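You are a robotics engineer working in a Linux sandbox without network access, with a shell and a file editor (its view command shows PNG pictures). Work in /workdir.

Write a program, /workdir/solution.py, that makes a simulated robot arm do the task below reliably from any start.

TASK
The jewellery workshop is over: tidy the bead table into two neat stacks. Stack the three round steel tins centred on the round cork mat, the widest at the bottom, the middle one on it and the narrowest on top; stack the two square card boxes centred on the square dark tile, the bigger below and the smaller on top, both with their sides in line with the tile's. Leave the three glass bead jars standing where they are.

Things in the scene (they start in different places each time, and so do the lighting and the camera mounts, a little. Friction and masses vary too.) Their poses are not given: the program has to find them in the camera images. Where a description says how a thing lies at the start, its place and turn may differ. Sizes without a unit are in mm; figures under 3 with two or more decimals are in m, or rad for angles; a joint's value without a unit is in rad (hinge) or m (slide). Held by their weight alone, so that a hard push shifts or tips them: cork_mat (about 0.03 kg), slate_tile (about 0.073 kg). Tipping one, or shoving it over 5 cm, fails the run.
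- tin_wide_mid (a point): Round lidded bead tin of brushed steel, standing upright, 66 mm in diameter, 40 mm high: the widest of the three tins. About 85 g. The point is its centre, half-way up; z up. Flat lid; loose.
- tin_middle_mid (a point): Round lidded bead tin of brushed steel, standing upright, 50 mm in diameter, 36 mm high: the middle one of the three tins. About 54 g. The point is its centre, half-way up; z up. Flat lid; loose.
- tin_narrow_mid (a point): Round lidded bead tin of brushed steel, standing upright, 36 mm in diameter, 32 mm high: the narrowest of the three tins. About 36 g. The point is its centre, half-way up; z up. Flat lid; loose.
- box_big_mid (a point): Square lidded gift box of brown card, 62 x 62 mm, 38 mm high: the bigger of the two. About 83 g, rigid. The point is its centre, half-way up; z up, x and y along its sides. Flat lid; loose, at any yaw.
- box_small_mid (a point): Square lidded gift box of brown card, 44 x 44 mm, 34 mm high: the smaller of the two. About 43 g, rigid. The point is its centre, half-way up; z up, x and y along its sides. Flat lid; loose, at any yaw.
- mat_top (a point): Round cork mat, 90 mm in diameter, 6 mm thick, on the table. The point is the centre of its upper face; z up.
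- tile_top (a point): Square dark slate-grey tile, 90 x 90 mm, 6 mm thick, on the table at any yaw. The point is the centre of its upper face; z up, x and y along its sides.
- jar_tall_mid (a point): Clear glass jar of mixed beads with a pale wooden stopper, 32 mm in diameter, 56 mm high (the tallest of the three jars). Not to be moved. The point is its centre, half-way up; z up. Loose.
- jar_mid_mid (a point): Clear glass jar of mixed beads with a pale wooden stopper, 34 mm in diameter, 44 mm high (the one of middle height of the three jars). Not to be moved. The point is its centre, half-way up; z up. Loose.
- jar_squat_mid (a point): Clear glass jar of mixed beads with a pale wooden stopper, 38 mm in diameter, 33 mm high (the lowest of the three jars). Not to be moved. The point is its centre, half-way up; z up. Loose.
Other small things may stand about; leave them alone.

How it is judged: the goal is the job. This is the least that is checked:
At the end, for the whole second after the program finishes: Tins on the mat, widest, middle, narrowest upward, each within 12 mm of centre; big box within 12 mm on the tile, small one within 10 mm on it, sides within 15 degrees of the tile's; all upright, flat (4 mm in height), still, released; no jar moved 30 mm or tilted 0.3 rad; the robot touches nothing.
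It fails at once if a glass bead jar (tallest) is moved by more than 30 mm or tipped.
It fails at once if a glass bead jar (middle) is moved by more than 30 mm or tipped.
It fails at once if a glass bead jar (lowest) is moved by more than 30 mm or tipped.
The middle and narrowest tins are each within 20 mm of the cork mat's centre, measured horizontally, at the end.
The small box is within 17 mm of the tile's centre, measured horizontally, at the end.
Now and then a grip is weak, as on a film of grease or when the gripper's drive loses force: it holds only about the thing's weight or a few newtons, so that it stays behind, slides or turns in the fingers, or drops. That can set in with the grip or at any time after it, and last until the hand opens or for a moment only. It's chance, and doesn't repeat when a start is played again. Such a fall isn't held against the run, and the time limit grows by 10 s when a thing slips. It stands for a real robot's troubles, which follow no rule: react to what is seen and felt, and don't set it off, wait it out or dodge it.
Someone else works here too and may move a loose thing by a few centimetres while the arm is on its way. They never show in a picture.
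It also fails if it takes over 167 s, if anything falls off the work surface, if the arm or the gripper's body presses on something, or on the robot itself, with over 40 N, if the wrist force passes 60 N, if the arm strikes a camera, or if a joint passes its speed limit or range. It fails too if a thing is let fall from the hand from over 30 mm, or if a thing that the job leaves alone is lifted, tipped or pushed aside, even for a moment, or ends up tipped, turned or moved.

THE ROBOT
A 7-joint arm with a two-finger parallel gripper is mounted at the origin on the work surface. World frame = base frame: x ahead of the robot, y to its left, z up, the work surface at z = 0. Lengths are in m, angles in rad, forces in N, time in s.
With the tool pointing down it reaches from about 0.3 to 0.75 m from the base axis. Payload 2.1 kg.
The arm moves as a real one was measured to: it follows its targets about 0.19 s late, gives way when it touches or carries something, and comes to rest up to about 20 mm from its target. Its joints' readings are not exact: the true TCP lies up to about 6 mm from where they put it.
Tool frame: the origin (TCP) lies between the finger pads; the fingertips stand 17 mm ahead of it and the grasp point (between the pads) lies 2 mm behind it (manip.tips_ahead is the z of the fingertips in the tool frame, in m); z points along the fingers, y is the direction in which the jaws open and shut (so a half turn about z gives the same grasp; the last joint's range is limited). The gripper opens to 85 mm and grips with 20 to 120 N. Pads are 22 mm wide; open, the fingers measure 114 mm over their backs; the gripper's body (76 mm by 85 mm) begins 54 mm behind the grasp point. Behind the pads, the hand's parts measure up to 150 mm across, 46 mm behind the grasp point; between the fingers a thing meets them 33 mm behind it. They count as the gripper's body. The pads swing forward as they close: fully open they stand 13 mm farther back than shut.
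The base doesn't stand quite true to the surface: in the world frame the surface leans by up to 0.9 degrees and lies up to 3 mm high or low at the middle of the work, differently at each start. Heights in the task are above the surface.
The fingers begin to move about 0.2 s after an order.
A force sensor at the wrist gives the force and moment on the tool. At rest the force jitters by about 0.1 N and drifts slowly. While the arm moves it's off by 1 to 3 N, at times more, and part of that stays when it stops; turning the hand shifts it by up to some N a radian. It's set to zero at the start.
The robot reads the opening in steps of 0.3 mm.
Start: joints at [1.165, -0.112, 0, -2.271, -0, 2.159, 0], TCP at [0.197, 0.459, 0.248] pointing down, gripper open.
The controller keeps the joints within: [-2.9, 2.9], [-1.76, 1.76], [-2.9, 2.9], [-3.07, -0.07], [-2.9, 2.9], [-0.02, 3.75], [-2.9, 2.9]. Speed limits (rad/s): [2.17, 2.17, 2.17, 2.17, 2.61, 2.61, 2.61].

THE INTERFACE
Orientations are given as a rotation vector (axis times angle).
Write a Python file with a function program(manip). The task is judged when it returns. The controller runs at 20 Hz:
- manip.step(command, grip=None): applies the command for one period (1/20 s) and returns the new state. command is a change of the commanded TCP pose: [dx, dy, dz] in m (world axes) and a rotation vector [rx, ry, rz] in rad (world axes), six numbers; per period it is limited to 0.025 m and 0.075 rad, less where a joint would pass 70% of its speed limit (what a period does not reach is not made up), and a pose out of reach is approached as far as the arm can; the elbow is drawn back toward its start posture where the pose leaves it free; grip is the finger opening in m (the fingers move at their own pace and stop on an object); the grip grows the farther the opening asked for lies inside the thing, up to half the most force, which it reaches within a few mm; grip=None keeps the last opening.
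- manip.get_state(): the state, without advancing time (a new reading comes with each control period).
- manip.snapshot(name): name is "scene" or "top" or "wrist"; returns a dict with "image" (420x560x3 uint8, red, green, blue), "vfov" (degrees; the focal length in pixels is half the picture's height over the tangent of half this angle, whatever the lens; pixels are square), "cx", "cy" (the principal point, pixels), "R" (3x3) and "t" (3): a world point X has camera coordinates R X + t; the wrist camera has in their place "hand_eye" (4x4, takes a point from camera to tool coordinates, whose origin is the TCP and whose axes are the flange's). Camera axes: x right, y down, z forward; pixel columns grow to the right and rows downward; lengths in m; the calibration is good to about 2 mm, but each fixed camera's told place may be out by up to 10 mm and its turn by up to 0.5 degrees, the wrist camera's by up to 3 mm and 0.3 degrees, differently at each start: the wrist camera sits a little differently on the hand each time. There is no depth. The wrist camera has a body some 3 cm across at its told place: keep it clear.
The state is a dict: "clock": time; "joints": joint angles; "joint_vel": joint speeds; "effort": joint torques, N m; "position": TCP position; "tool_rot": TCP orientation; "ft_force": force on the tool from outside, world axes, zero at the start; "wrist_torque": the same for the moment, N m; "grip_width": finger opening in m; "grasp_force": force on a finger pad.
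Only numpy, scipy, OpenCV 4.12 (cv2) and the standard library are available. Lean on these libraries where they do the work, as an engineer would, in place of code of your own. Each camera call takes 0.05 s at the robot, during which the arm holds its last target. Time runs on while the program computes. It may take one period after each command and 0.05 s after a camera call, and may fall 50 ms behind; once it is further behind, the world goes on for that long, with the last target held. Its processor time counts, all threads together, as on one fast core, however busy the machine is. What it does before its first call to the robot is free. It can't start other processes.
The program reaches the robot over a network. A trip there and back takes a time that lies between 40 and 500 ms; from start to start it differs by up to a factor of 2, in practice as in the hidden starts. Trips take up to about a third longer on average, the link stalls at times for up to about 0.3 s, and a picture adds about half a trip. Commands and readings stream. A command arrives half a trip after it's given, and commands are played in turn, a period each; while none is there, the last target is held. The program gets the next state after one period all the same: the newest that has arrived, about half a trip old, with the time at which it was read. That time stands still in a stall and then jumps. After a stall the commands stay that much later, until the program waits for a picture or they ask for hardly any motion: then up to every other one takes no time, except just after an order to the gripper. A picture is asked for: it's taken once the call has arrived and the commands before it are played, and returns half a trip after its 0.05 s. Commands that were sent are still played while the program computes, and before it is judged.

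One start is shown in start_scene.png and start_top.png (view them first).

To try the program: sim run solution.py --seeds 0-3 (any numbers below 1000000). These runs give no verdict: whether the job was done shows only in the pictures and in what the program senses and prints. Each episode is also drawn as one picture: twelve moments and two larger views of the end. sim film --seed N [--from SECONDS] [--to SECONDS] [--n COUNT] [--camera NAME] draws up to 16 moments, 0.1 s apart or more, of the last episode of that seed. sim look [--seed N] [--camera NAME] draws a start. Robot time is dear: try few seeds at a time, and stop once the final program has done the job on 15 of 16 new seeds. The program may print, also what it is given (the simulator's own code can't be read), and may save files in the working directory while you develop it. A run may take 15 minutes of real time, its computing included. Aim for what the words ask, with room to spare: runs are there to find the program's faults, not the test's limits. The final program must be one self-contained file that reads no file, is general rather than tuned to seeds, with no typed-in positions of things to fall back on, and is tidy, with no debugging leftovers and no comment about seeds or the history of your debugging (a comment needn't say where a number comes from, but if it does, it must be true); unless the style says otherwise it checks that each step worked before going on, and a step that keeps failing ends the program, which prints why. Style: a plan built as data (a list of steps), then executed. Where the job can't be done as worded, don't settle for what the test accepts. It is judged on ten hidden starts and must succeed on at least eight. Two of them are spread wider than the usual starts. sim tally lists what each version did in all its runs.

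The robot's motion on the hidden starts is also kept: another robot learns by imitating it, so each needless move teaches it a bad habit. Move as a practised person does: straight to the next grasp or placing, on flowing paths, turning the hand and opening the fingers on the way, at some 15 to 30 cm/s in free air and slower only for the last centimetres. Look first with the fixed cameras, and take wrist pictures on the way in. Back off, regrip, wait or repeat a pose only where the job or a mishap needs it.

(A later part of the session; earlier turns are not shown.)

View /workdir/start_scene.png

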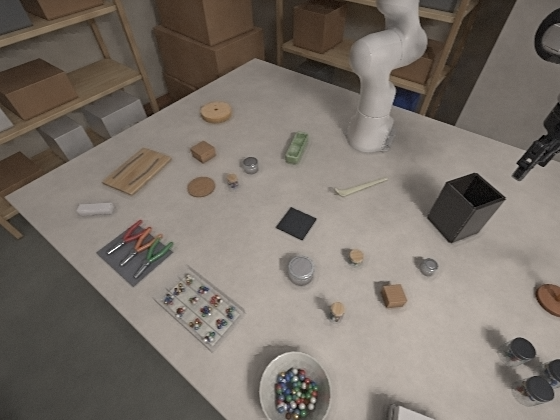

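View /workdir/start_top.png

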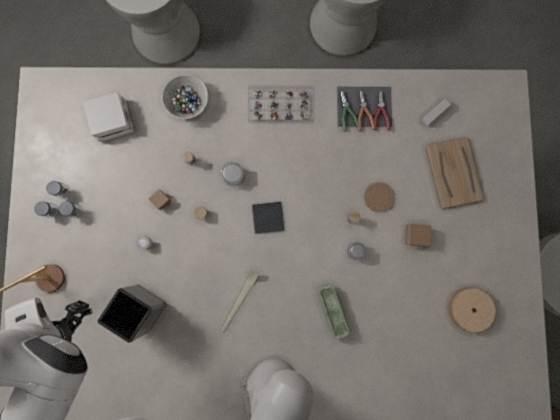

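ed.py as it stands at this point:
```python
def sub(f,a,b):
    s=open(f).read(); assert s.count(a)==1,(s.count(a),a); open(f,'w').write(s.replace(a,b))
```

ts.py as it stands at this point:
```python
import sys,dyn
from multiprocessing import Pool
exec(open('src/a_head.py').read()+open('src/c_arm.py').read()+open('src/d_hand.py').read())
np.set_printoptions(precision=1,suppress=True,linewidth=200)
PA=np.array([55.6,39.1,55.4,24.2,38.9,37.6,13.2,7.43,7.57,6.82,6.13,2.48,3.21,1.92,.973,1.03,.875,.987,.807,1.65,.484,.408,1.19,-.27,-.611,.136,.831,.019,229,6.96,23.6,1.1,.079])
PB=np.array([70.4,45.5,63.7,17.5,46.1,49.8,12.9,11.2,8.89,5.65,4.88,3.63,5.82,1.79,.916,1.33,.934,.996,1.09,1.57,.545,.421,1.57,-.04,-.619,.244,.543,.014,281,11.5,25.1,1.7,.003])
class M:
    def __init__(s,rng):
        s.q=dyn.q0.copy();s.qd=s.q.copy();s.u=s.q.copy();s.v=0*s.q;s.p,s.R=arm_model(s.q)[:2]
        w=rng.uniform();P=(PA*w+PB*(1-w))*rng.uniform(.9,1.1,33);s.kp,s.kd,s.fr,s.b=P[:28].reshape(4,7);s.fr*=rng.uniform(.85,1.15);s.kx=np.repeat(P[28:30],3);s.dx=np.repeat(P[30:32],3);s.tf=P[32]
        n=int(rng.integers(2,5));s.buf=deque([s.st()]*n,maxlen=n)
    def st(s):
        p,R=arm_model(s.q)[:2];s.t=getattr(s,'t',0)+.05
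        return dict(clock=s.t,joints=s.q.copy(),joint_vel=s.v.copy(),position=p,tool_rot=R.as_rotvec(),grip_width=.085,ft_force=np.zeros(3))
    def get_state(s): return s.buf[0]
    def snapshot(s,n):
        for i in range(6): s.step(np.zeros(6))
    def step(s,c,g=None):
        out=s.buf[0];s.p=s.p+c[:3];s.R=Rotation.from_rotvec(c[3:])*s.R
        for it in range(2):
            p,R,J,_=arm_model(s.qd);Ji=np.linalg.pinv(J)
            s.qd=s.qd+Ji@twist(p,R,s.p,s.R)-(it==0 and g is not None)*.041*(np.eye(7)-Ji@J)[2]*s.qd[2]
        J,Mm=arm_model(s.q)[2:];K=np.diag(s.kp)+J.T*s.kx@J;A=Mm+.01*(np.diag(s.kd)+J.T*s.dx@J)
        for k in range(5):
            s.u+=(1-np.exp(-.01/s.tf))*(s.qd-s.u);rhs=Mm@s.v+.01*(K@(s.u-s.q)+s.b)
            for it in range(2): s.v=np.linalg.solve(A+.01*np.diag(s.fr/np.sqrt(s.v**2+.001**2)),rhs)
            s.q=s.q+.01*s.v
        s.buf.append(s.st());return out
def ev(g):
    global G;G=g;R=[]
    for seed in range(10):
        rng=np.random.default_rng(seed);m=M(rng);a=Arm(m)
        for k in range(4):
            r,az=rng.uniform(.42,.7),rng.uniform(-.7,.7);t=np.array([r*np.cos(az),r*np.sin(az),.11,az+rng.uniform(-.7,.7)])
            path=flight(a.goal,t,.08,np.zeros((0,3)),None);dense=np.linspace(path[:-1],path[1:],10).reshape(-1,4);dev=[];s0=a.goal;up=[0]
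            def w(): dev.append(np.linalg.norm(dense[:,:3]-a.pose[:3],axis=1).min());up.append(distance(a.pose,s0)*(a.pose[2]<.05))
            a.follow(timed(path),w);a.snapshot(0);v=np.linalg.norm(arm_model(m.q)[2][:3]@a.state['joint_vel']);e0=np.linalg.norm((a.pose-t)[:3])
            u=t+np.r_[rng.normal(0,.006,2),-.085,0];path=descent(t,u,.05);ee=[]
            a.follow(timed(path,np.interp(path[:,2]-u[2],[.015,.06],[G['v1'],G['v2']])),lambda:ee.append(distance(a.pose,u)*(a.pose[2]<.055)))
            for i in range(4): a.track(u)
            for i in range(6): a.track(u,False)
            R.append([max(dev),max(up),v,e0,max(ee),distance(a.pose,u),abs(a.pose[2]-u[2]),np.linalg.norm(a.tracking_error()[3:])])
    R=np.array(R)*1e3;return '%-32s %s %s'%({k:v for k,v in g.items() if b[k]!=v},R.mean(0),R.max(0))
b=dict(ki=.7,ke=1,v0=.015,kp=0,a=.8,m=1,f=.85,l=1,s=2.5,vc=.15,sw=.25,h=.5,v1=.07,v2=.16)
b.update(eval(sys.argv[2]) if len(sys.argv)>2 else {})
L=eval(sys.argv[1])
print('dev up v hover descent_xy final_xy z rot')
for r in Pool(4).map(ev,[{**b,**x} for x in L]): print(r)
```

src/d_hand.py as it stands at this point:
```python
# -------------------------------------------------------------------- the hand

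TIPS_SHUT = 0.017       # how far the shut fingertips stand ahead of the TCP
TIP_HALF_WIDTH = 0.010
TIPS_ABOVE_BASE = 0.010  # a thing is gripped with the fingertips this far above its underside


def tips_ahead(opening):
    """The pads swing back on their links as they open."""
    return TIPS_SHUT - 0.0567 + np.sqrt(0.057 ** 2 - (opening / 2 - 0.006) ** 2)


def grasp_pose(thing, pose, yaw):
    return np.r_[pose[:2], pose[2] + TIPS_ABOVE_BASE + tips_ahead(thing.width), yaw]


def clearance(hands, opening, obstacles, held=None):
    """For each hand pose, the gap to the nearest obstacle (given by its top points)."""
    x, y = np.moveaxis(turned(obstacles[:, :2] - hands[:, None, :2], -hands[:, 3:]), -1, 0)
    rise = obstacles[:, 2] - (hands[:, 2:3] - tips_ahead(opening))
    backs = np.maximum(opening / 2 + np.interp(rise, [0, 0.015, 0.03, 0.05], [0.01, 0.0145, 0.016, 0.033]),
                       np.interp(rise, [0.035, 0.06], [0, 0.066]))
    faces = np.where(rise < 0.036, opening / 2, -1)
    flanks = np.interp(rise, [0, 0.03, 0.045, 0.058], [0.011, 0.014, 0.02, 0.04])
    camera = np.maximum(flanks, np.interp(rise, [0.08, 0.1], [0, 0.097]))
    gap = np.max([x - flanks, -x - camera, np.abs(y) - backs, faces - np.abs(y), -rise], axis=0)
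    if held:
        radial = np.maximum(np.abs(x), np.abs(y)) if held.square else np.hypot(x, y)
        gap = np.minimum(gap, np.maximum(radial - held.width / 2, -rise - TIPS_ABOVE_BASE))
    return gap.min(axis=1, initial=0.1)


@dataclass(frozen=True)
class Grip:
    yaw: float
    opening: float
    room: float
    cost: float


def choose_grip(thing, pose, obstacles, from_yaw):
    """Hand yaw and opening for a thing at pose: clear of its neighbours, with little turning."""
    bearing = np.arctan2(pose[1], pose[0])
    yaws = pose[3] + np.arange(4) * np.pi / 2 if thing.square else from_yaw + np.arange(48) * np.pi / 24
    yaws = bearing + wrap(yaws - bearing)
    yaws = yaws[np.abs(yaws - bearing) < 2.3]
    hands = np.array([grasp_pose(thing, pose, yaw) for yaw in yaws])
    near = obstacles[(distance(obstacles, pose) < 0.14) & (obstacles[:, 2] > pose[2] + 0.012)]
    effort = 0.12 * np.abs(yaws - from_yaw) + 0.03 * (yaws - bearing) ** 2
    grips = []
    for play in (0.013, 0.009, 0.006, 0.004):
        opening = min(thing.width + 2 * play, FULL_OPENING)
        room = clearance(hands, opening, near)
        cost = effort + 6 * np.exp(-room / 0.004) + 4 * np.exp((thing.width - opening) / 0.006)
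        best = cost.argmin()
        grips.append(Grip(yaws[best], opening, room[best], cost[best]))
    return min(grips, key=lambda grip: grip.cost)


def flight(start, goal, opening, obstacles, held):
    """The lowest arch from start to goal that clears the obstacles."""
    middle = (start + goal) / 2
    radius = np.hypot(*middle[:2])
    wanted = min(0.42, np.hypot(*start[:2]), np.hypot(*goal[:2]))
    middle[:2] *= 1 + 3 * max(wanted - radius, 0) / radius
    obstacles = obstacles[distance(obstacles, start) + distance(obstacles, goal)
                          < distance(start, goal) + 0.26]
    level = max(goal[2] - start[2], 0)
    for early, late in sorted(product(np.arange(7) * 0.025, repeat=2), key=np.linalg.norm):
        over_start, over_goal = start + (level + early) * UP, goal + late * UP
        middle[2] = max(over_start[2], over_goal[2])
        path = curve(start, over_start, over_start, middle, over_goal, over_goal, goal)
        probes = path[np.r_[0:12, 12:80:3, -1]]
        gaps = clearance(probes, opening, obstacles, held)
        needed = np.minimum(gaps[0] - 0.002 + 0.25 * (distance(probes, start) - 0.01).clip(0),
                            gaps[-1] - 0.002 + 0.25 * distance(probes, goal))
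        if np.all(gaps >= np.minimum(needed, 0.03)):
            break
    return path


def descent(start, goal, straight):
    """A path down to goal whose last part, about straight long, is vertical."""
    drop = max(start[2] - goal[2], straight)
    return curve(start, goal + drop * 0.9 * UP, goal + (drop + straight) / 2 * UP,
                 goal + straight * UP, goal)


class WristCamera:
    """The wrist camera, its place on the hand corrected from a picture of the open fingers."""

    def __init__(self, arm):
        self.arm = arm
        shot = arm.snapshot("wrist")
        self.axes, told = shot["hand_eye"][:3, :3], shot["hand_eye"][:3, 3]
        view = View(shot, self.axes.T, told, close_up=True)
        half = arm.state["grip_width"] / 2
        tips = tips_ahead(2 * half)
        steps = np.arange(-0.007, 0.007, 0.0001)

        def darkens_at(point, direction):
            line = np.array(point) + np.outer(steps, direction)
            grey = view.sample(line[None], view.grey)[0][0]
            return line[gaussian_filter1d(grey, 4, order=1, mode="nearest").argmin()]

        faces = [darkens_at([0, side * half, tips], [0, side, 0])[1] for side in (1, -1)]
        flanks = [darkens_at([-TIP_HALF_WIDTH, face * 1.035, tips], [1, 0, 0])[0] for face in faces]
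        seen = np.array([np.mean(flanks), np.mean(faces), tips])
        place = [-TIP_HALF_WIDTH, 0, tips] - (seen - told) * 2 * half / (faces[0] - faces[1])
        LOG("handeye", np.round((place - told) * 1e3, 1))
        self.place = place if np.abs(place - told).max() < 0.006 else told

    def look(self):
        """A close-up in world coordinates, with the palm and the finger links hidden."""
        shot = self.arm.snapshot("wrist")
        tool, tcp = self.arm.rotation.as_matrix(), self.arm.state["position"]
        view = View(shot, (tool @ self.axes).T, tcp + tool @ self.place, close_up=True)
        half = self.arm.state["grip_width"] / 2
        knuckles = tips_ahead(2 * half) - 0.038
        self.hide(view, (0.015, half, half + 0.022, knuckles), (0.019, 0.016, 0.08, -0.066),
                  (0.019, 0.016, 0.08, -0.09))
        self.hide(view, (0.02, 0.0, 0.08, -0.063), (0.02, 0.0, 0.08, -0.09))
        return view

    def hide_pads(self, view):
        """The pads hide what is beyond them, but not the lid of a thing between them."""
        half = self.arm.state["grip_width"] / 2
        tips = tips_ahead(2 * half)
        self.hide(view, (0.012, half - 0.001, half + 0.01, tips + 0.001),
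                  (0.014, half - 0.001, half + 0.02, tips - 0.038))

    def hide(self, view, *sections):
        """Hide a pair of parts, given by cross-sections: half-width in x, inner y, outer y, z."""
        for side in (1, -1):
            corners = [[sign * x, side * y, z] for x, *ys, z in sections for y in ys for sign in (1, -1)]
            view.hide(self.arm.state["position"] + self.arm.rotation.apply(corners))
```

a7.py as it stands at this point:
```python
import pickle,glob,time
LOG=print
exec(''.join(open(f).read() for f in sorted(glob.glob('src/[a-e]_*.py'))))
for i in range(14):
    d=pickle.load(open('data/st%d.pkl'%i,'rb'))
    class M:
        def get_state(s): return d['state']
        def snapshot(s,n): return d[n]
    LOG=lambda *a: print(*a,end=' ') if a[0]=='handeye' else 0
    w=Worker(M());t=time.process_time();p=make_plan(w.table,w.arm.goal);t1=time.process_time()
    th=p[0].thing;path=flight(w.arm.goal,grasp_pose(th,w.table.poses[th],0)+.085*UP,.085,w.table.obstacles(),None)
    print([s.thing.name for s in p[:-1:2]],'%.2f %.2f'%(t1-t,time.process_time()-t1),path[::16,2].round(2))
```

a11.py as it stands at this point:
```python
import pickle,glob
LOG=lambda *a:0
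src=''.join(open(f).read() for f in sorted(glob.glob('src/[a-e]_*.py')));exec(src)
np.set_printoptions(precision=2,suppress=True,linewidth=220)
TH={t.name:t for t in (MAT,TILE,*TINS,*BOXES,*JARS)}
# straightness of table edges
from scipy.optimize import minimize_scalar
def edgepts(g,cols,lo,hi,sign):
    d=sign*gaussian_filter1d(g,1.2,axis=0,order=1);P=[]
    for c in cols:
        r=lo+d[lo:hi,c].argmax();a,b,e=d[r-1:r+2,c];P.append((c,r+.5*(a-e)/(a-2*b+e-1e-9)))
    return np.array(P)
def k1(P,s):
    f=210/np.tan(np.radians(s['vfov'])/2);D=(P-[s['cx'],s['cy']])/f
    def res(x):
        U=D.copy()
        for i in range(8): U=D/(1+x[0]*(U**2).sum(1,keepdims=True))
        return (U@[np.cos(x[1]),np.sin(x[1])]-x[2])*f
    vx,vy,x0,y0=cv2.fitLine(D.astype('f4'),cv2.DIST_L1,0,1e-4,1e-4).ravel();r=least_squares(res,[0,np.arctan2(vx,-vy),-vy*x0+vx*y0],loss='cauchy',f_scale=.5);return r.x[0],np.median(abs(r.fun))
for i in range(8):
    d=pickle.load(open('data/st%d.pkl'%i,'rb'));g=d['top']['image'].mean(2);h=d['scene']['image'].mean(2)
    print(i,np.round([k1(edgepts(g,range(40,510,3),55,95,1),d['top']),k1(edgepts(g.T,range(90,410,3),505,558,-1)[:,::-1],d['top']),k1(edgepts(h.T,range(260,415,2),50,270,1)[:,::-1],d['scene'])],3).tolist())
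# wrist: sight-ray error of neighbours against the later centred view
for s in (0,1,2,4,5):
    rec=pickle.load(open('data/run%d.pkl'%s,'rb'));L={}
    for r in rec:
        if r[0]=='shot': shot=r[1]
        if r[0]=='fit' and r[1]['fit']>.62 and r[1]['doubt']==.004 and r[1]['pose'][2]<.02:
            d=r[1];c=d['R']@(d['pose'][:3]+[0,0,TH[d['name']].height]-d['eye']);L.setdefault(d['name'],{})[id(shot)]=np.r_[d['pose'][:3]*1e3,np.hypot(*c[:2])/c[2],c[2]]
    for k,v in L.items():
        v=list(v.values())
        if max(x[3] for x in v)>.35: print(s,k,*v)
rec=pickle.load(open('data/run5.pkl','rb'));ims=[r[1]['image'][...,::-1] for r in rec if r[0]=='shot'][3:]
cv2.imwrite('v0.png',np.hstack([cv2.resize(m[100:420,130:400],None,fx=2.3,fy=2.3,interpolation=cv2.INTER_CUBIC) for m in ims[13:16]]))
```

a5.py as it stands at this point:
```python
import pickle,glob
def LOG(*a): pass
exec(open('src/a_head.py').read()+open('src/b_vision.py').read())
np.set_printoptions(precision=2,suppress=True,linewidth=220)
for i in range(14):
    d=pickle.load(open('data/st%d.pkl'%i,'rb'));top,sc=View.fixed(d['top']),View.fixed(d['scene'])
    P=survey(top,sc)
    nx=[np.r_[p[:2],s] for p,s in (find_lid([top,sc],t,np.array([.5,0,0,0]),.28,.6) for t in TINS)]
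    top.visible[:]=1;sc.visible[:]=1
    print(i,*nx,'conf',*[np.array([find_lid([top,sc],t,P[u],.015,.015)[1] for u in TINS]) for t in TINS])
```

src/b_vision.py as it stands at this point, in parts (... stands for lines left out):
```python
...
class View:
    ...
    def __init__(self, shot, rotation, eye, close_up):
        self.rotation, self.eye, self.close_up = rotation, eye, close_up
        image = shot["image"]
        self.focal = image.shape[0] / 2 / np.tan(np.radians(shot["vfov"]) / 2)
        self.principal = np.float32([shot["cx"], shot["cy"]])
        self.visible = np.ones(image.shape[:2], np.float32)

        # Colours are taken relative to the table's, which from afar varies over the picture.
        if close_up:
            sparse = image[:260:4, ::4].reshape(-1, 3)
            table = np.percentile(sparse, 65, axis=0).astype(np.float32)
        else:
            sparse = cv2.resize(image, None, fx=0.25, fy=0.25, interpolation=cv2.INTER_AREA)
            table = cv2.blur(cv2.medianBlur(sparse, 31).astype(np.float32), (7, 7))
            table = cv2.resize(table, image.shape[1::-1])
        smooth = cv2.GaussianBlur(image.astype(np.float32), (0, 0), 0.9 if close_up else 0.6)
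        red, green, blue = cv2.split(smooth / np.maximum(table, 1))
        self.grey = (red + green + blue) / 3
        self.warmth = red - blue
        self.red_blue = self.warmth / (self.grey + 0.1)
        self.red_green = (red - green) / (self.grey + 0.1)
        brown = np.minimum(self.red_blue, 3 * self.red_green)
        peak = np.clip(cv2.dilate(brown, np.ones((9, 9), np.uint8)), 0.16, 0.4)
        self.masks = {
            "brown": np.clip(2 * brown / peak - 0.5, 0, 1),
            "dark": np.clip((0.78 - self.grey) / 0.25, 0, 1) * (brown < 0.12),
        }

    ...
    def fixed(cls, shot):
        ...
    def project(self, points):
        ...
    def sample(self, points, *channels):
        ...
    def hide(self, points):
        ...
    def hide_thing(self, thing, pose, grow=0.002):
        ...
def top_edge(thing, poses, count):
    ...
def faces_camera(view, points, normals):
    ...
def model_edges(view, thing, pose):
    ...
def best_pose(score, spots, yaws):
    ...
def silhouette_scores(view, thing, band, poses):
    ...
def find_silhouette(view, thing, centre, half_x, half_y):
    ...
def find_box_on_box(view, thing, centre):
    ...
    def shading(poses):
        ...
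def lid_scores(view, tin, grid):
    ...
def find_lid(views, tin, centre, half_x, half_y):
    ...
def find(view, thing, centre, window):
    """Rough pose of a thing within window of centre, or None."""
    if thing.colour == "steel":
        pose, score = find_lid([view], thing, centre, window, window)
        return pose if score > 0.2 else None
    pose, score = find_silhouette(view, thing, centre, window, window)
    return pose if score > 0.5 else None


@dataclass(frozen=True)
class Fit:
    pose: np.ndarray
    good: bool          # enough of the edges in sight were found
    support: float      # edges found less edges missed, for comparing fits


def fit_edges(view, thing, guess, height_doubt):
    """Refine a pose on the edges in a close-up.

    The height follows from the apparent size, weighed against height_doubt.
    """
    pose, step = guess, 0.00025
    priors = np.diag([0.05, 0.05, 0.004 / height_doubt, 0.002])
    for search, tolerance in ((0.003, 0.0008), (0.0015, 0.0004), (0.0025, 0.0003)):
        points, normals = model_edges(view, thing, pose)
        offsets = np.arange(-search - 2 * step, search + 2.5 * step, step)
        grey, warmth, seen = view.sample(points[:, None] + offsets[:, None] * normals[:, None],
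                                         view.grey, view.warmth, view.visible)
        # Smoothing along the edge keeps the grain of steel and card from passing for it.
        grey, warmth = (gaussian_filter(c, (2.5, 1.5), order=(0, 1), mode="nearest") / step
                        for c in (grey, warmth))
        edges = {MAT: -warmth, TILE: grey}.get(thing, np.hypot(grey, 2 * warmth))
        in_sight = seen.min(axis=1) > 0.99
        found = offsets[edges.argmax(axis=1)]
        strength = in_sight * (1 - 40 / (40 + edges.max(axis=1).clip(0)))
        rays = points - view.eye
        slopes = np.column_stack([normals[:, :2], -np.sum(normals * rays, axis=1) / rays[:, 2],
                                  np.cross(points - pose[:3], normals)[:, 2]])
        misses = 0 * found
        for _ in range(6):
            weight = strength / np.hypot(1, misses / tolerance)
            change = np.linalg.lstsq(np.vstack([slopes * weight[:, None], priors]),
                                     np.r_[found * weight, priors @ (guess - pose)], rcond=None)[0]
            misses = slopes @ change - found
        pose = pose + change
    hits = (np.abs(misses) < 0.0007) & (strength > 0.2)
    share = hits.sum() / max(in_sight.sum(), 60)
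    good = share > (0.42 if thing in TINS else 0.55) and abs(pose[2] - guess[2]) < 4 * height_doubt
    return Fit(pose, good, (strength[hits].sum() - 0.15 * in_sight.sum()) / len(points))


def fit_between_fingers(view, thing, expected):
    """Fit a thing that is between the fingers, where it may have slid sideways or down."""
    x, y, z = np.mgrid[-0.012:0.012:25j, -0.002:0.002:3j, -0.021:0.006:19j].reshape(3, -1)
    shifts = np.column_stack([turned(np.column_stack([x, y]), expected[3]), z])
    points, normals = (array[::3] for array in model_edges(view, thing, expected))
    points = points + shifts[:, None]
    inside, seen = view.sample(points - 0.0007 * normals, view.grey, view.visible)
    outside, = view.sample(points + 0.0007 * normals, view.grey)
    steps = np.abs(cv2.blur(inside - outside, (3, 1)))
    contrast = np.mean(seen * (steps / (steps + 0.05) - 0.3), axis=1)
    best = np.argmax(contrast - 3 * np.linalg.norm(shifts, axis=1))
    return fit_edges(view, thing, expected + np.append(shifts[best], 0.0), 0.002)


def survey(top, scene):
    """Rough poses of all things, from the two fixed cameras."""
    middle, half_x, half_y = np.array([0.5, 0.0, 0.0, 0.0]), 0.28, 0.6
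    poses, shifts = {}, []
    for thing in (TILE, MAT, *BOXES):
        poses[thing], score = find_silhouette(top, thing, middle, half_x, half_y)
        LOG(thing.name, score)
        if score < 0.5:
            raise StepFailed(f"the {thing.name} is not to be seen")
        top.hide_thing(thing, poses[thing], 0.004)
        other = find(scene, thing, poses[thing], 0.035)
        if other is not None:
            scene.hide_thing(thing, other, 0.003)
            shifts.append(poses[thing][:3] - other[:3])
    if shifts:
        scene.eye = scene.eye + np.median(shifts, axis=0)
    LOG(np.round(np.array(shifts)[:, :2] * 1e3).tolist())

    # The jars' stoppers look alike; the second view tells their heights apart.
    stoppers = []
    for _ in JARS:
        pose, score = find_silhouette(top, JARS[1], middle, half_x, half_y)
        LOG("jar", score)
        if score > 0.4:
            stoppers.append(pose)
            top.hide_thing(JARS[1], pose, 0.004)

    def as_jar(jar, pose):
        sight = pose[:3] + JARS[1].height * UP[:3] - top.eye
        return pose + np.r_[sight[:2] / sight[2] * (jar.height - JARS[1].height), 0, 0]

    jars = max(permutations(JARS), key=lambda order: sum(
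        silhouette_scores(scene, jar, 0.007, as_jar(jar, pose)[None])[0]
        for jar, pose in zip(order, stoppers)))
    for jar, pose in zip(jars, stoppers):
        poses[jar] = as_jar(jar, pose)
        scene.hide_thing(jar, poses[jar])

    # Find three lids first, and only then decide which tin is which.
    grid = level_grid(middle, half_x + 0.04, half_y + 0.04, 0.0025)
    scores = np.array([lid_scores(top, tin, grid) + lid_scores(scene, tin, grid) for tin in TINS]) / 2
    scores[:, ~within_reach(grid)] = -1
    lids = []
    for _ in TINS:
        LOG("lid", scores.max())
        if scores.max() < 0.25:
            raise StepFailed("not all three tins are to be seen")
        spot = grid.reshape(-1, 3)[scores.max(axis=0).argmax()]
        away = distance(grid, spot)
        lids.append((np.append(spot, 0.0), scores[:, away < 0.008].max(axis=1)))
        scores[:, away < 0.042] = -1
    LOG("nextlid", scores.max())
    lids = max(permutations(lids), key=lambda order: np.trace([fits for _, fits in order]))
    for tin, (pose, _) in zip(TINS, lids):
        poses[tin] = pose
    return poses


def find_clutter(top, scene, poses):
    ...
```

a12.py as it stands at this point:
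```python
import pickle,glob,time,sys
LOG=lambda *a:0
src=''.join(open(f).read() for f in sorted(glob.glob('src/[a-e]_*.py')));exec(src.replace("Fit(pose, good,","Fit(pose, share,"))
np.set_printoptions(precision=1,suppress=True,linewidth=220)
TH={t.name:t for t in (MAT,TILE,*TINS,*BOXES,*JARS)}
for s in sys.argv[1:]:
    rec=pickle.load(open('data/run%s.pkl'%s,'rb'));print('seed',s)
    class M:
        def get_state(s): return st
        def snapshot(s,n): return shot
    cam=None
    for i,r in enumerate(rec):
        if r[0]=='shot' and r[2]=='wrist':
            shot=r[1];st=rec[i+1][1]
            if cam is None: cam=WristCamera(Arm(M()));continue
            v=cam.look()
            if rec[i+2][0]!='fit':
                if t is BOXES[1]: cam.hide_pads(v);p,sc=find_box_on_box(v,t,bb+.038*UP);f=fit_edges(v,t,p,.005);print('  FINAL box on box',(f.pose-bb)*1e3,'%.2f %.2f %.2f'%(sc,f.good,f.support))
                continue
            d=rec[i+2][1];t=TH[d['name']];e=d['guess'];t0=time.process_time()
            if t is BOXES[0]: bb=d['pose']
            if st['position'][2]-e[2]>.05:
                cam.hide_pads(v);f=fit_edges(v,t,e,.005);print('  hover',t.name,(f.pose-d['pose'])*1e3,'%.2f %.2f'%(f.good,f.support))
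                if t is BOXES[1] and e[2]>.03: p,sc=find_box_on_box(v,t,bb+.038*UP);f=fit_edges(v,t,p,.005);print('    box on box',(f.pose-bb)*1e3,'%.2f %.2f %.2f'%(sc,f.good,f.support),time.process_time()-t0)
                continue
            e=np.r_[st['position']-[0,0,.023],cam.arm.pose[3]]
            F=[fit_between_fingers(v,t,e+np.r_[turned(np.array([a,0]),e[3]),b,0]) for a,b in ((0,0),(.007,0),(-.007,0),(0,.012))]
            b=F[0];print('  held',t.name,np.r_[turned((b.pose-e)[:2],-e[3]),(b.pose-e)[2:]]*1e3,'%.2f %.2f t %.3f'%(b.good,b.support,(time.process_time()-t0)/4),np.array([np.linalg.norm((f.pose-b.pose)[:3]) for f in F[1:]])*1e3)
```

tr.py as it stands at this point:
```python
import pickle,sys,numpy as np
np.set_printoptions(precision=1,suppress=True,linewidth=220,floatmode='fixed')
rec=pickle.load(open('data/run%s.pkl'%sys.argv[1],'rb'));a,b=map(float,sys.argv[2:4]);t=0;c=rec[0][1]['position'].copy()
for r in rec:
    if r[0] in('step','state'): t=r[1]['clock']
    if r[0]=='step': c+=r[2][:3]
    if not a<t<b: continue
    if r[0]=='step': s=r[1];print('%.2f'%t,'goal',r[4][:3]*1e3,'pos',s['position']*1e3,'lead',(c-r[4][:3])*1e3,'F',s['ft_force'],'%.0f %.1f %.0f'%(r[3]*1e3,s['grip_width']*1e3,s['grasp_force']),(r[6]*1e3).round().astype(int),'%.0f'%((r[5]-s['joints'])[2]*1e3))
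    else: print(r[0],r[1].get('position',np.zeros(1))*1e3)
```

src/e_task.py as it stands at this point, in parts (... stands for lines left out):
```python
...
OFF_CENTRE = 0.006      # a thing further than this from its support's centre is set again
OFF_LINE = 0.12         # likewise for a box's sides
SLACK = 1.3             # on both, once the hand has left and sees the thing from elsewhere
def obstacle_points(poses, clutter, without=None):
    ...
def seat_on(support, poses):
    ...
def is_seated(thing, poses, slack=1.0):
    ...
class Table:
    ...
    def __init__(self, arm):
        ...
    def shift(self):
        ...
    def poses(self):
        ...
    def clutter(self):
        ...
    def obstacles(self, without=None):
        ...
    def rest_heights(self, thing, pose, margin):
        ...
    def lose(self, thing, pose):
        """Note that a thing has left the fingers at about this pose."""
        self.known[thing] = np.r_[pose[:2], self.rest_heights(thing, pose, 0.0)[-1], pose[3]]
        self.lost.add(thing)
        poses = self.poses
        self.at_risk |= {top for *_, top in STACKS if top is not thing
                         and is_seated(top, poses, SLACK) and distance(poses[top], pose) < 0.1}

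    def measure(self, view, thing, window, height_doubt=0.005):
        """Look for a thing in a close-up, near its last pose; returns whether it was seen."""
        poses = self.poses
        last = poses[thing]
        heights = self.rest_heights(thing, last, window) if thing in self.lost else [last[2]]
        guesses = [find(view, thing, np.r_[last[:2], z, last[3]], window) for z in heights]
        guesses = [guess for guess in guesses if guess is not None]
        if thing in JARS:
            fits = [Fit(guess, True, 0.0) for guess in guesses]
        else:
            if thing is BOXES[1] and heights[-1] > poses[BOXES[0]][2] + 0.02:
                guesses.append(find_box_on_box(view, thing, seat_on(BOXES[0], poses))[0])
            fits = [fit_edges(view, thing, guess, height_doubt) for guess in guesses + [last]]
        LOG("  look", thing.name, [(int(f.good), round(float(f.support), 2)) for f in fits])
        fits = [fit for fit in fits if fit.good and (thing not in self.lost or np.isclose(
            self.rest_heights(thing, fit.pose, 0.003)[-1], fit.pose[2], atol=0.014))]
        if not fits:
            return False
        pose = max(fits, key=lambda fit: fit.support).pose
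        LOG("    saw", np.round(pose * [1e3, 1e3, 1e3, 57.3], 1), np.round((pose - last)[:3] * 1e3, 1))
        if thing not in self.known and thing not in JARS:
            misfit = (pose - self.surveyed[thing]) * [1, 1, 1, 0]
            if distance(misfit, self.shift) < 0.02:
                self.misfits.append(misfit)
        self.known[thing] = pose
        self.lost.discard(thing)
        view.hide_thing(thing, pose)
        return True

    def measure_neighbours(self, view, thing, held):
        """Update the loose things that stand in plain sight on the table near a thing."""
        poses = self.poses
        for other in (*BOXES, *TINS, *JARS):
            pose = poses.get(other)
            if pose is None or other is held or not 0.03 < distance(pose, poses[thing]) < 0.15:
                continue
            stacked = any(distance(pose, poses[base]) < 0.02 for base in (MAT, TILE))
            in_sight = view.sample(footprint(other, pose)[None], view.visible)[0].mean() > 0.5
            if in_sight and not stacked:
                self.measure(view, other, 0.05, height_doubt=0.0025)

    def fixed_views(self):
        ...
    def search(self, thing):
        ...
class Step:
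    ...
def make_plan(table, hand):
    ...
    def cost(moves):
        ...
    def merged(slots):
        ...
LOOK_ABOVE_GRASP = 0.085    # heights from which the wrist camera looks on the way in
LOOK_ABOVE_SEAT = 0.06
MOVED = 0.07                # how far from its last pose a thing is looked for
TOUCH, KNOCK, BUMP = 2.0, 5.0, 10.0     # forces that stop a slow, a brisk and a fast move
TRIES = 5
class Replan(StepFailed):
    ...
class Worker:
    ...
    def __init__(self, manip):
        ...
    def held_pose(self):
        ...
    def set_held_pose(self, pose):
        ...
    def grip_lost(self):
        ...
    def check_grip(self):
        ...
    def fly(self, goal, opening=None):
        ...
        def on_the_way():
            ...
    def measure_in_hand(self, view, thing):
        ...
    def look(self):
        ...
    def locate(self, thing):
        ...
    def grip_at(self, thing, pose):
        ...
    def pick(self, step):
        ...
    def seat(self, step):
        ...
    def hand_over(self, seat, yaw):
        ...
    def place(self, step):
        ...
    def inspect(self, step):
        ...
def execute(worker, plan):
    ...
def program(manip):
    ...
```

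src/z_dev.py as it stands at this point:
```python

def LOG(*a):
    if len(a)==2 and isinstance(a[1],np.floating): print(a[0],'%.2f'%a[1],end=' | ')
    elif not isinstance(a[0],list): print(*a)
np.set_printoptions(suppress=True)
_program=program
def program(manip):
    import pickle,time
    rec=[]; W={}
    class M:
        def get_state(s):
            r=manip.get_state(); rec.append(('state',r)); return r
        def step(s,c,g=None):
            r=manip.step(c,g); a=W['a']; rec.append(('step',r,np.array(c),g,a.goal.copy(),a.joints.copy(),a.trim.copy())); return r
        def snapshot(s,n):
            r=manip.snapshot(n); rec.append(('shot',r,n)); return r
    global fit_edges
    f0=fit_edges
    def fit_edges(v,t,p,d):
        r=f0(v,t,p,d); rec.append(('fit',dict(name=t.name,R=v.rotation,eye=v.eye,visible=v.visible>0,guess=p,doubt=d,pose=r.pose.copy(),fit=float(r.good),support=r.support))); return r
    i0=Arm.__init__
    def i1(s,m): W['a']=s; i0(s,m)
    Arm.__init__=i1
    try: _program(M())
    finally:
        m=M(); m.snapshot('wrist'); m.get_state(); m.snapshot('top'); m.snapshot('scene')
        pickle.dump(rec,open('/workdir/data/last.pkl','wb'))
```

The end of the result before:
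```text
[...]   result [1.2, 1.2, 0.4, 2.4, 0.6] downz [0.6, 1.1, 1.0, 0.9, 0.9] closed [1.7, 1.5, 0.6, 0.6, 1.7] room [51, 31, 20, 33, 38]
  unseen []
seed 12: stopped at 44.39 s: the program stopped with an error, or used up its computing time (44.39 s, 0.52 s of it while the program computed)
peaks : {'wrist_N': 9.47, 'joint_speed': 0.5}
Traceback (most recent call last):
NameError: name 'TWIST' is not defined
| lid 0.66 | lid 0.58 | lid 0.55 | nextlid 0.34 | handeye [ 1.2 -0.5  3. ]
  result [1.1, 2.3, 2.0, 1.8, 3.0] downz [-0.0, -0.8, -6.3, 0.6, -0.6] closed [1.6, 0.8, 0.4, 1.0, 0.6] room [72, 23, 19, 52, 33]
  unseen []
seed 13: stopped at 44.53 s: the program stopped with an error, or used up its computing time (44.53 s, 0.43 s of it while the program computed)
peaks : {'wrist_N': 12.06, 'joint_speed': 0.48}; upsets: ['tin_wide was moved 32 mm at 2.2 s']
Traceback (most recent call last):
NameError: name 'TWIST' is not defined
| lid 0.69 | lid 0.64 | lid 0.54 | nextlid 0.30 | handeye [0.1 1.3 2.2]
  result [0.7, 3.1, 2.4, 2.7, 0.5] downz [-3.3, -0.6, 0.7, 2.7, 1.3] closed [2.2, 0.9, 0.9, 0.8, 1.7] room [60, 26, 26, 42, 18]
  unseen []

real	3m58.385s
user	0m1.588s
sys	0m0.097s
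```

```bash
cd /workdir; python3 - <<'E'
from ed import sub
sub('src/d_hand.py',"< 2.3]","< TWIST]")
sub('src/d_hand.py',"TIP_HALF_WIDTH = 0.010\n","TIP_HALF_WIDTH = 0.010\nTWIST = 2.3             # how far the hand may be turned from the arm's bearing\n")
E
cat > lint.py <<'E'
import symtable,builtins,sys,ast
s=open(sys.argv[1]).read();t=symtable.symtable(s,'x','exec');G={x.get_name() for x in t.get_symbols() if x.is_assigned() or x.is_imported()};U=set()
def w(t):
    for x in t.get_symbols():
        if x.is_global() and x.is_referenced(): U.add(x.get_name())
    for c in t.get_children(): w(c)
w(t);print('undefined',U-G-set(dir(builtins)),'unused',G-U)
E
cat src/[a-e]_*.py > /tmp/x.py; python3 lint.py /tmp/x.py
cat > a14.py <<'E'
import pickle,glob,sys
exec(''.join(open(f).read() for f in sorted(glob.glob('src/[a-e]_*.py'))))
rec=pickle.load(open('data/run5.pkl','rb'));ims=[];t=BOXES[0]
for i,r in enumerate(rec):
    if r[0]=='shot' and i+2<len(rec) and rec[i+2][0]=='fit' and rec[i+2][1]['name']==t.name:
        d=rec[i+2][1];v=View(r[1],d['R'],d['eye'],True);print(d['guess'],d['pose'])
        I=cv2.resize(r[1]['image'][...,::-1],None,fx=5,fy=5,interpolation=cv2.INTER_CUBIC);uv=v.project(model_edges(v,t,d['pose'])[0][::3])*5+2
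        for u in uv: cv2.circle(I,tuple(int(round(x)) for x in u),1,(0,255,0),-1)
        ims.append(cv2.getRectSubPix(I,(750,750),tuple(map(float,uv.mean(0)))))
cv2.imwrite('v0.png',np.hstack(ims[:2]))
E
python3 a14.py
```

View /workdir/v0.png

```text
undefined {'LOG'} unused {'program'}
[ 5.50075877e-01 -3.99832441e-01  3.57068087e-04  2.01799388e-01] [ 0.54944385 -0.40018401 -0.00152717  0.17466281]
[ 5.50575877e-01 -4.03832441e-01  3.57068087e-04  2.01799388e-01] [ 0.55044779 -0.40388341 -0.00102603  0.19235824]
[ 5.50500000e-01 -4.01500000e-01  3.57068087e-04  2.01799388e-01] [ 0.55069622 -0.40250786 -0.00213745  0.18630447]
[ 5.51500000e-01 -4.03500000e-01  3.57068087e-04  2.01799388e-01] [ 0.55082561 -0.40369935 -0.00106818  0.19500111]
[ 5.50500000e-01 -4.01500000e-01  3.57068087e-04  2.01799388e-01] [ 0.55048567 -0.4029813  -0.00205638  0.18276572]
[ 5.51500000e-01 -4.03500000e-01  3.57068087e-04  2.01799388e-01] [ 0.55096249 -0.4038052  -0.00097955  0.18819067]
[ 5.50500000e-01 -4.01500000e-01  3.57068087e-04  2.01799388e-01] [ 0.55051574 -0.4029557  -0.00211326  0.18031824]
[ 5.51500000e-01 -4.03500000e-01  3.57068087e-04  2.01799388e-01] [ 0.55086621 -0.40397582 -0.00096163  0.18768911]
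[ 5.50500000e-01 -4.01500000e-01  3.57068087e-04  2.01799388e-01] [ 0.55057187 -0.40287109 -0.00210155  0.17412982]
[ 5.51500000e-01 -4.03500000e-01  3.57068087e-04  2.01799388e-01] [ 0.55089194 -0.4039599  -0.00099545  0.18609616]
```

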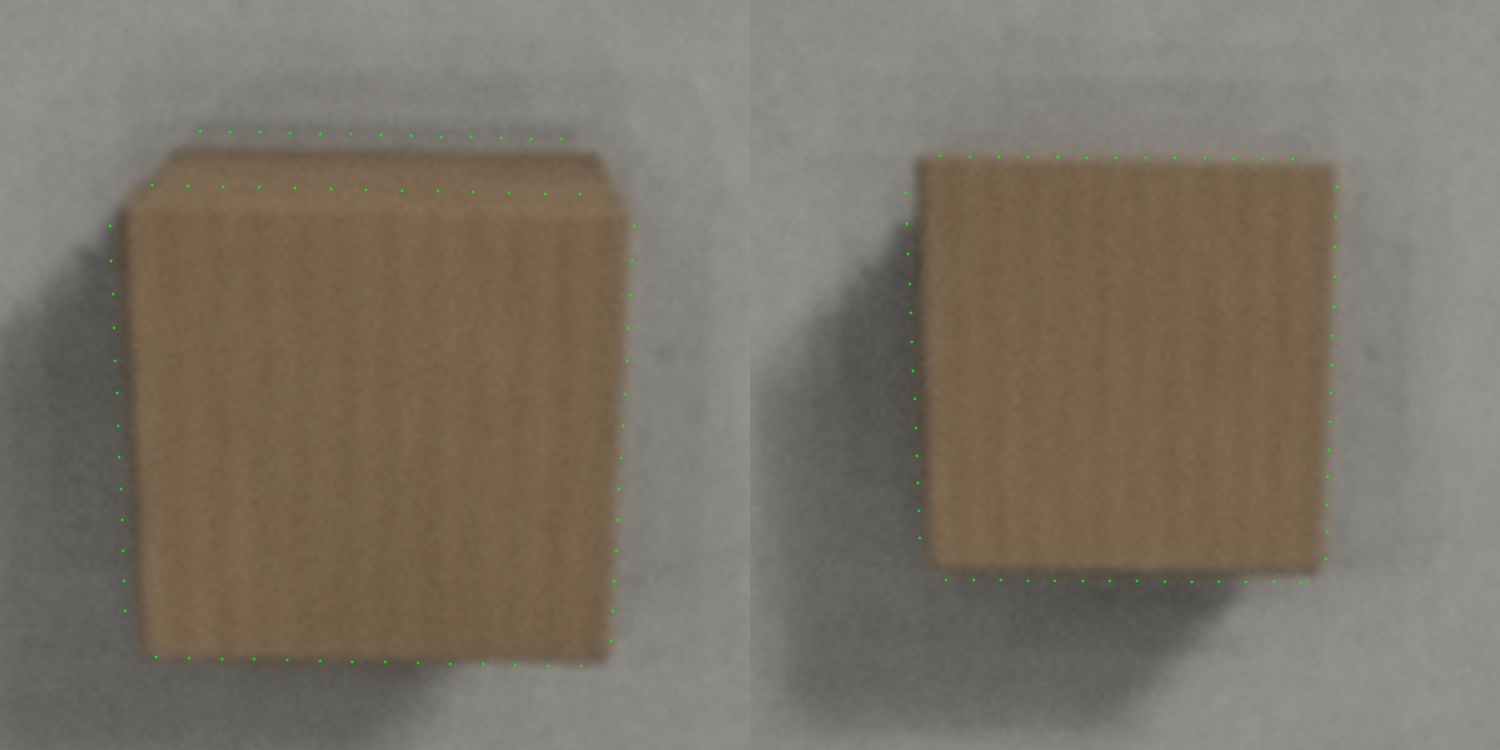

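```bash
cd /workdir; python3 - <<'E'
from ed import sub
f='src/b_vision.py'
sub(f,"0.004 / height_doubt","0.002 / height_doubt")
sub(f,"((0.003, 0.0008), (0.0015, 0.0004), (0.0025, 0.0003))","((0.003, 0.003), (0.002, 0.001), (0.0015, 0.0005), (0.0025, 0.0003))")
E
cat > a15.py <<'E'
import pickle,glob,time,sys
from collections import defaultdict
LOG=lambda *a:0
src=''.join(open(f).read() for f in sorted(glob.glob('src/[a-e]_*.py')));exec(src.replace("Fit(pose, good,","Fit(pose, share,").replace("    if thing.colour == \"steel\":\n        pose, score = find_lid([view]","    global score\n    if thing.colour == \"steel\":\n        pose, score = find_lid([view]"))
np.set_printoptions(precision=2,suppress=True,linewidth=220)
TH={t.name:t for t in (MAT,TILE,*TINS,*BOXES,*JARS)};R=defaultdict(list)
for s in sys.argv[1:]:
    rec=pickle.load(open('data/run%s.pkl'%s,'rb'))
    for i,r in enumerate(rec):
        if r[0]=='shot' and r[2]=='wrist':
            st=rec[i+1][1];j=i+2;done=set()
            while j<len(rec) and rec[j][0]=='fit':
                d=rec[j][1];j+=1;t=TH[d['name']];held=st['position'][2]-d['guess'][2]<.055
                if held in done: continue
                done.add(held);v=View(r[1],d['R'],d['eye'],True);v.visible=np.float32(d['visible'])
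                if held:
                    f=fit_between_fingers(v,t,d['pose']);F=[fit_between_fingers(v,t,f.pose+np.r_[turned(np.array([a,0]),f.pose[3]),b,0]) for a,b in ((.003,.004),(-.003,-.004))];sc=[1]
                else:
                    f=fit_edges(v,t,fit_edges(v,t,d['pose'],.005).pose,.005);F=[];sc=[]
                    for dz in (-.012,.012):
                        g=find(v,t,f.pose+[.02,-.01,dz,0],.07);sc.append(score);F.append(fit_edges(v,t,g,.005) if g is not None else Fit(f.pose+1,0,0))
                e=[max(distance(x.pose,f.pose) for x in F)*1e3,max(abs(x.pose[2]-f.pose[2]) for x in F)*1e3,min(x.good for x in F),min(sc)];R[held,t.name].append(e)
                if e[0]>3 or e[2]<.5: print(s,st['clock'],held,t.name,np.array(e),'%.2f'%f.good)
for k,v in sorted(R.items()): print(k,len(v),np.median(v,0),np.max(v,0)[:2],np.min(v,0)[2:])
E
OPENBLAS_NUM_THREADS=1 python3 a15.py 1 2 5 6 8 10 12 13
```

```text
1 3.9583 False big box [ 6.55 11.78  0.49  0.73] 0.98
1 8.7583 False slate tile [ 6.45 11.65  0.84  0.61] 1.00
1 12.625 False wide tin [ 8.   12.21  0.44  0.56] 0.63
1 18.8 True wide tin [0.29 0.48 0.49 1.  ] 0.52
1 30.9833 False middle tin [3.1  7.55 0.45 0.62] 0.61
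1 35.3083 False wide tin [ 3.37 13.32  0.31  0.52] 0.38
1 39.4917 False narrow tin [3.87 8.98 0.47 0.58] 0.67
1 43.825 False middle tin [ 9.9  14.45  0.37  0.59] 0.78
2 12.1917 True big box [3.72 7.29 0.64 1.  ] 0.88
2 23.1833 False wide tin [ 7.62 11.59  0.38  0.71] 0.86
2 45.0833 False middle tin [10.29 13.74  0.3   0.66] 0.82
5 3.5583 False wide tin [ 9.93 15.96  0.35  0.64] 0.80
5 8.2917 False cork mat [ 0.88 10.73  0.49  0.83] 1.00
6 3.5667 False wide tin [ 7.6  11.88  0.43  0.7 ] 0.77
6 8.025 False cork mat [ 1.07 10.84  0.47  0.82] 1.00
6 12.1167 False middle tin [2.23 5.9  0.46 0.66] 0.70
6 16.0083 False wide tin [ 7.73 13.55  0.4   0.57] 0.81
6 39.1833 False narrow tin [4.28 8.82 0.38 0.58] 0.63
6 44.6917 False middle tin [ 8.01 12.06  0.3   0.57] 0.23
8 10.3 False cork mat [ 3.5  11.05  0.57  0.77] 1.00
8 20.6 False slate tile [ 3.79 11.61  0.82  0.61] 1.00
8 30.4417 False wide tin [ 3.11 11.49  0.42  0.53] 0.71
8 50.0083 False middle tin [ 3.22 14.89  0.34  0.52] 0.32
10 5.0667 False wide tin [ 6.85 11.96  0.41  0.69] 0.72
10 28.45 False slate tile [ 3.1  12.29  0.86  0.63] 1.00
10 36.9333 False middle tin [ 3.16 11.81  0.27  0.64] 0.39
12 3.9167 False wide tin [ 7.99 12.45  0.45  0.52] 0.71
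12 17.1417 False slate tile [ 3.57 11.75  0.79  0.7 ] 1.00
12 34.1833 False wide tin [ 7.48 13.02  0.4   0.5 ] 0.70
12 41.575 False middle tin [ 9.44 13.42  0.41  0.57] 0.88
13 3.5083 False wide tin [ 0.5  14.33  0.4   0.54] 0.59
13 7.3833 False cork mat [ 1.05 10.85  0.46  0.82] 1.00
13 11.3083 False middle tin [2.06 5.14 0.49 0.54] 0.73
13 15.3333 False wide tin [ 7.76 13.88  0.39  0.61] 0.84
13 20.1083 False narrow tin [ 3.97 10.19  0.34  0.6 ] 0.65
13 24.775 False middle tin [ 6.06 12.37  0.31  0.57] 0.24
13 34.2417 False slate tile [1414.21 1000.      0.      0.46] 0.62
(np.False_, 'big box') 24 [0.51 2.79 0.82 0.88] [ 6.55 11.78] [0.49 0.61]
(np.False_, 'cork mat') 8 [ 1.8  10.85  0.53  0.81] [ 3.5  11.05] [0.46 0.77]
(np.False_, 'middle tin') 15 [3.1  7.55 0.45 0.62] [10.29 14.89] [0.27 0.52]
(np.False_, 'narrow tin') 7 [2.99 7.8  0.53 0.74] [ 4.28 10.19] [0.34 0.58]
(np.False_, 'slate tile') 7 [ 3.57 12.1   0.84  0.61] [1414.21 1000.  ] [0.   0.46]
(np.False_, 'small box') 7 [1.28 3.41 0.79 0.92] [1.39 5.46] [0.76 0.82]
(np.False_, 'wide tin') 16 [ 7.16 12.09  0.42  0.56] [ 9.93 15.96] [0.31 0.49]
(np.True_, 'big box') 14 [0.12 0.28 0.97 1.  ] [3.72 7.29] [0.64 1.  ]
(np.True_, 'middle tin') 16 [0.22 0.27 0.83 1.  ] [0.59 0.64] [0.72 1.  ]
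(np.True_, 'narrow tin') 14 [0.44 0.64 0.85 1.  ] [1.66 2.24] [0.59 1.  ]
(np.True_, 'small box') 14 [0.25 0.29 0.89 1.  ] [1.17 1.2 ] [0.71 1.  ]
(np.True_, 'wide tin') 16 [0.11 0.24 0.75 1.  ] [0.5  0.87] [0.49 1.  ]
```

```bash
cd /workdir; python3 - <<'E'
from ed import sub
f='src/b_vision.py'
s=open(f).read()
a=s.index("def fit_between_fingers");b=s.index("def survey(")
s=s[:a]+'''def edge_contrast(view, thing, pose, shifts):
    """How much the picture changes across a thing's edges, for each shift of its pose."""
    points, normals = (array[::4] for array in model_edges(view, thing, pose))
    points = (points + shifts[:, None]).astype(np.float32)
    inside, seen = view.sample(points - 0.0008 * normals, view.tone, view.visible)
    outside, = view.sample(points + 0.0008 * normals, view.tone)
    steps = np.abs(cv2.blur(inside - outside, (2, 1)))
    return np.mean(seen * (steps / (steps + 0.06) - 0.3), axis=1)


def fit_between_fingers(view, thing, expected):
    """Fit a thing that is between the fingers, where it may have slid sideways or down."""
    x, y, z = np.mgrid[-0.012:0.012:25j, -0.002:0.002:3j, -0.021:0.006:19j].reshape(3, -1)
    shifts = np.column_stack([turned(np.column_stack([x, y]), expected[3]), z])
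    best = np.argmax(edge_contrast(view, thing, expected, shifts) - 3 * np.linalg.norm(shifts, axis=1))
    return fit_edges(view, thing, expected + np.append(shifts[best], 0.0))


def fit_standing(view, thing, guess, height_doubt):
    """Fit a standing thing, which may be somewhat nearer or further than guessed."""
    sight = guess[:3] + thing.height * UP[:3] - view.eye
    rises = np.linspace(-height_doubt, height_doubt, 2 * round(height_doubt / 0.004) + 1)
    shifts = level_grid(np.zeros(3), 0.006, 0.006, 0.001).reshape(-1, 1, 3) + np.outer(rises, sight / sight[2])
    shifts = shifts.reshape(-1, 3)
    best = np.argmax(edge_contrast(view, thing, guess, shifts) - 150 * shifts[:, 2] ** 2)
    return fit_edges(view, thing, guess + np.append(shifts[best], 0.0))


'''+s[b:]
s=s.replace('''def fit_edges(view, thing, guess, height_doubt):
    """Refine a pose on the edges in a close-up.

    The height follows from the apparent size, weighed against height_doubt.
    """''','''def fit_edges(view, thing, guess):
    """Refine a close guess on the edges in a close-up; the apparent size gives the height."""''').replace("0.002 / height_doubt","0.6").replace("((0.003, 0.003), (0.002, 0.001),","((0.002, 0.001),").replace(" and abs(pose[2] - guess[2]) < 4 * height_doubt","")
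s=s.replace("        self.red_blue =","        self.tone = self.grey - 1.5 * self.warmth    # brown differs in this even from a shadow\n        self.red_blue =")
s=s.replace("    return pose if score > 0.5 else None","    return pose if score > (0.35 if view.close_up and thing not in JARS else 0.55) else None")
open(f,'w').write(s)
f='src/e_task.py'
sub(f,"fit_edges(view, thing, guess, height_doubt) for guess in guesses + [last]]","fit_standing(view, thing, guess, height_doubt) for guess in guesses]")
sub(f,"            fits = [fit_standing","            if thing in self.known and all(distance(guess, last) > 0.003 for guess in guesses):\n                guesses.append(last)\n            fits = [fit_standing")
sub(f,"height_doubt=0.005","height_doubt=0.016");sub(f,"height_doubt=0.0025","height_doubt=0.008")
sub('src/z_dev.py',"def fit_edges(v,t,p,d)","def fit_edges(v,t,p,d=0)");sub('src/z_dev.py',"f0(v,t,p,d)","f0(v,t,p)")
sub('a15.py',"fit_edges(v,t,fit_edges(v,t,d['pose'],.005).pose,.005)","fit_standing(v,t,fit_standing(v,t,d['pose'],.016).pose,.016)");sub('a15.py',"fit_edges(v,t,g,.005)","fit_standing(v,t,g,.016)")
E
OPENBLAS_NUM_THREADS=1 python3 a15.py 1 2 5 6 8 10 12 13
```

```text
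1 26.5833 False big box [ 8.73 20.58  0.34  0.58] 0.76
1 35.3083 False wide tin [ 8.02 12.55  0.35  0.52] 0.51
2 18.8417 False big box [ 6.67 21.06  0.71  0.74] 1.00
6 44.6917 False middle tin [ 4.88 16.67  0.35  0.58] 0.38
8 50.0083 False middle tin [1.27 7.77 0.41 0.57] 0.37
10 28.45 True big box [3.95 7.6  0.9  1.  ] 0.99
10 36.9333 False middle tin [ 7.11 19.79  0.37  0.61] 0.38
10 45.5833 False big box [ 7.71 20.01  0.8   0.72] 0.83
12 25.1417 False big box [ 7.21 30.09  0.52  0.74] 0.67
12 41.575 False middle tin [17.65 24.32  0.52  0.57] 0.86
13 24.775 False middle tin [19.95 20.77  0.41  0.57] 0.83
13 34.2417 False slate tile [3.04 2.79 0.92 0.47] 0.72
(np.False_, 'big box') 24 [0.3  1.58 0.81 0.87] [ 8.73 30.09] [0.34 0.58]
(np.False_, 'cork mat') 8 [0.42 3.3  0.76 0.8 ] [2.04 7.49] [0.66 0.77]
(np.False_, 'middle tin') 15 [1.24 3.96 0.68 0.61] [19.95 24.32] [0.35 0.53]
(np.False_, 'narrow tin') 7 [1.23 3.   0.7  0.74] [1.5  3.37] [0.53 0.57]
(np.False_, 'slate tile') 7 [1.83 2.79 0.88 0.6 ] [ 3.04 11.98] [0.8  0.47]
(np.False_, 'small box') 7 [0.56 1.33 0.89 0.92] [0.65 2.34] [0.8  0.82]
(np.False_, 'wide tin') 16 [0.67 2.54 0.7  0.56] [ 8.02 12.55] [0.35 0.47]
(np.True_, 'big box') 14 [0.1  0.26 0.93 1.  ] [3.95 7.6 ] [0.69 1.  ]
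(np.True_, 'middle tin') 16 [0.08 0.11 0.84 1.  ] [0.21 0.27] [0.72 1.  ]
(np.True_, 'narrow tin') 14 [0.25 0.36 0.87 1.  ] [1.61 2.16] [0.59 1.  ]
(np.True_, 'small box') 14 [0.2  0.28 0.88 1.  ] [0.42 0.61] [0.68 1.  ]
(np.True_, 'wide tin') 16 [0.07 0.14 0.75 1.  ] [0.25 0.42] [0.55 1.  ]
```

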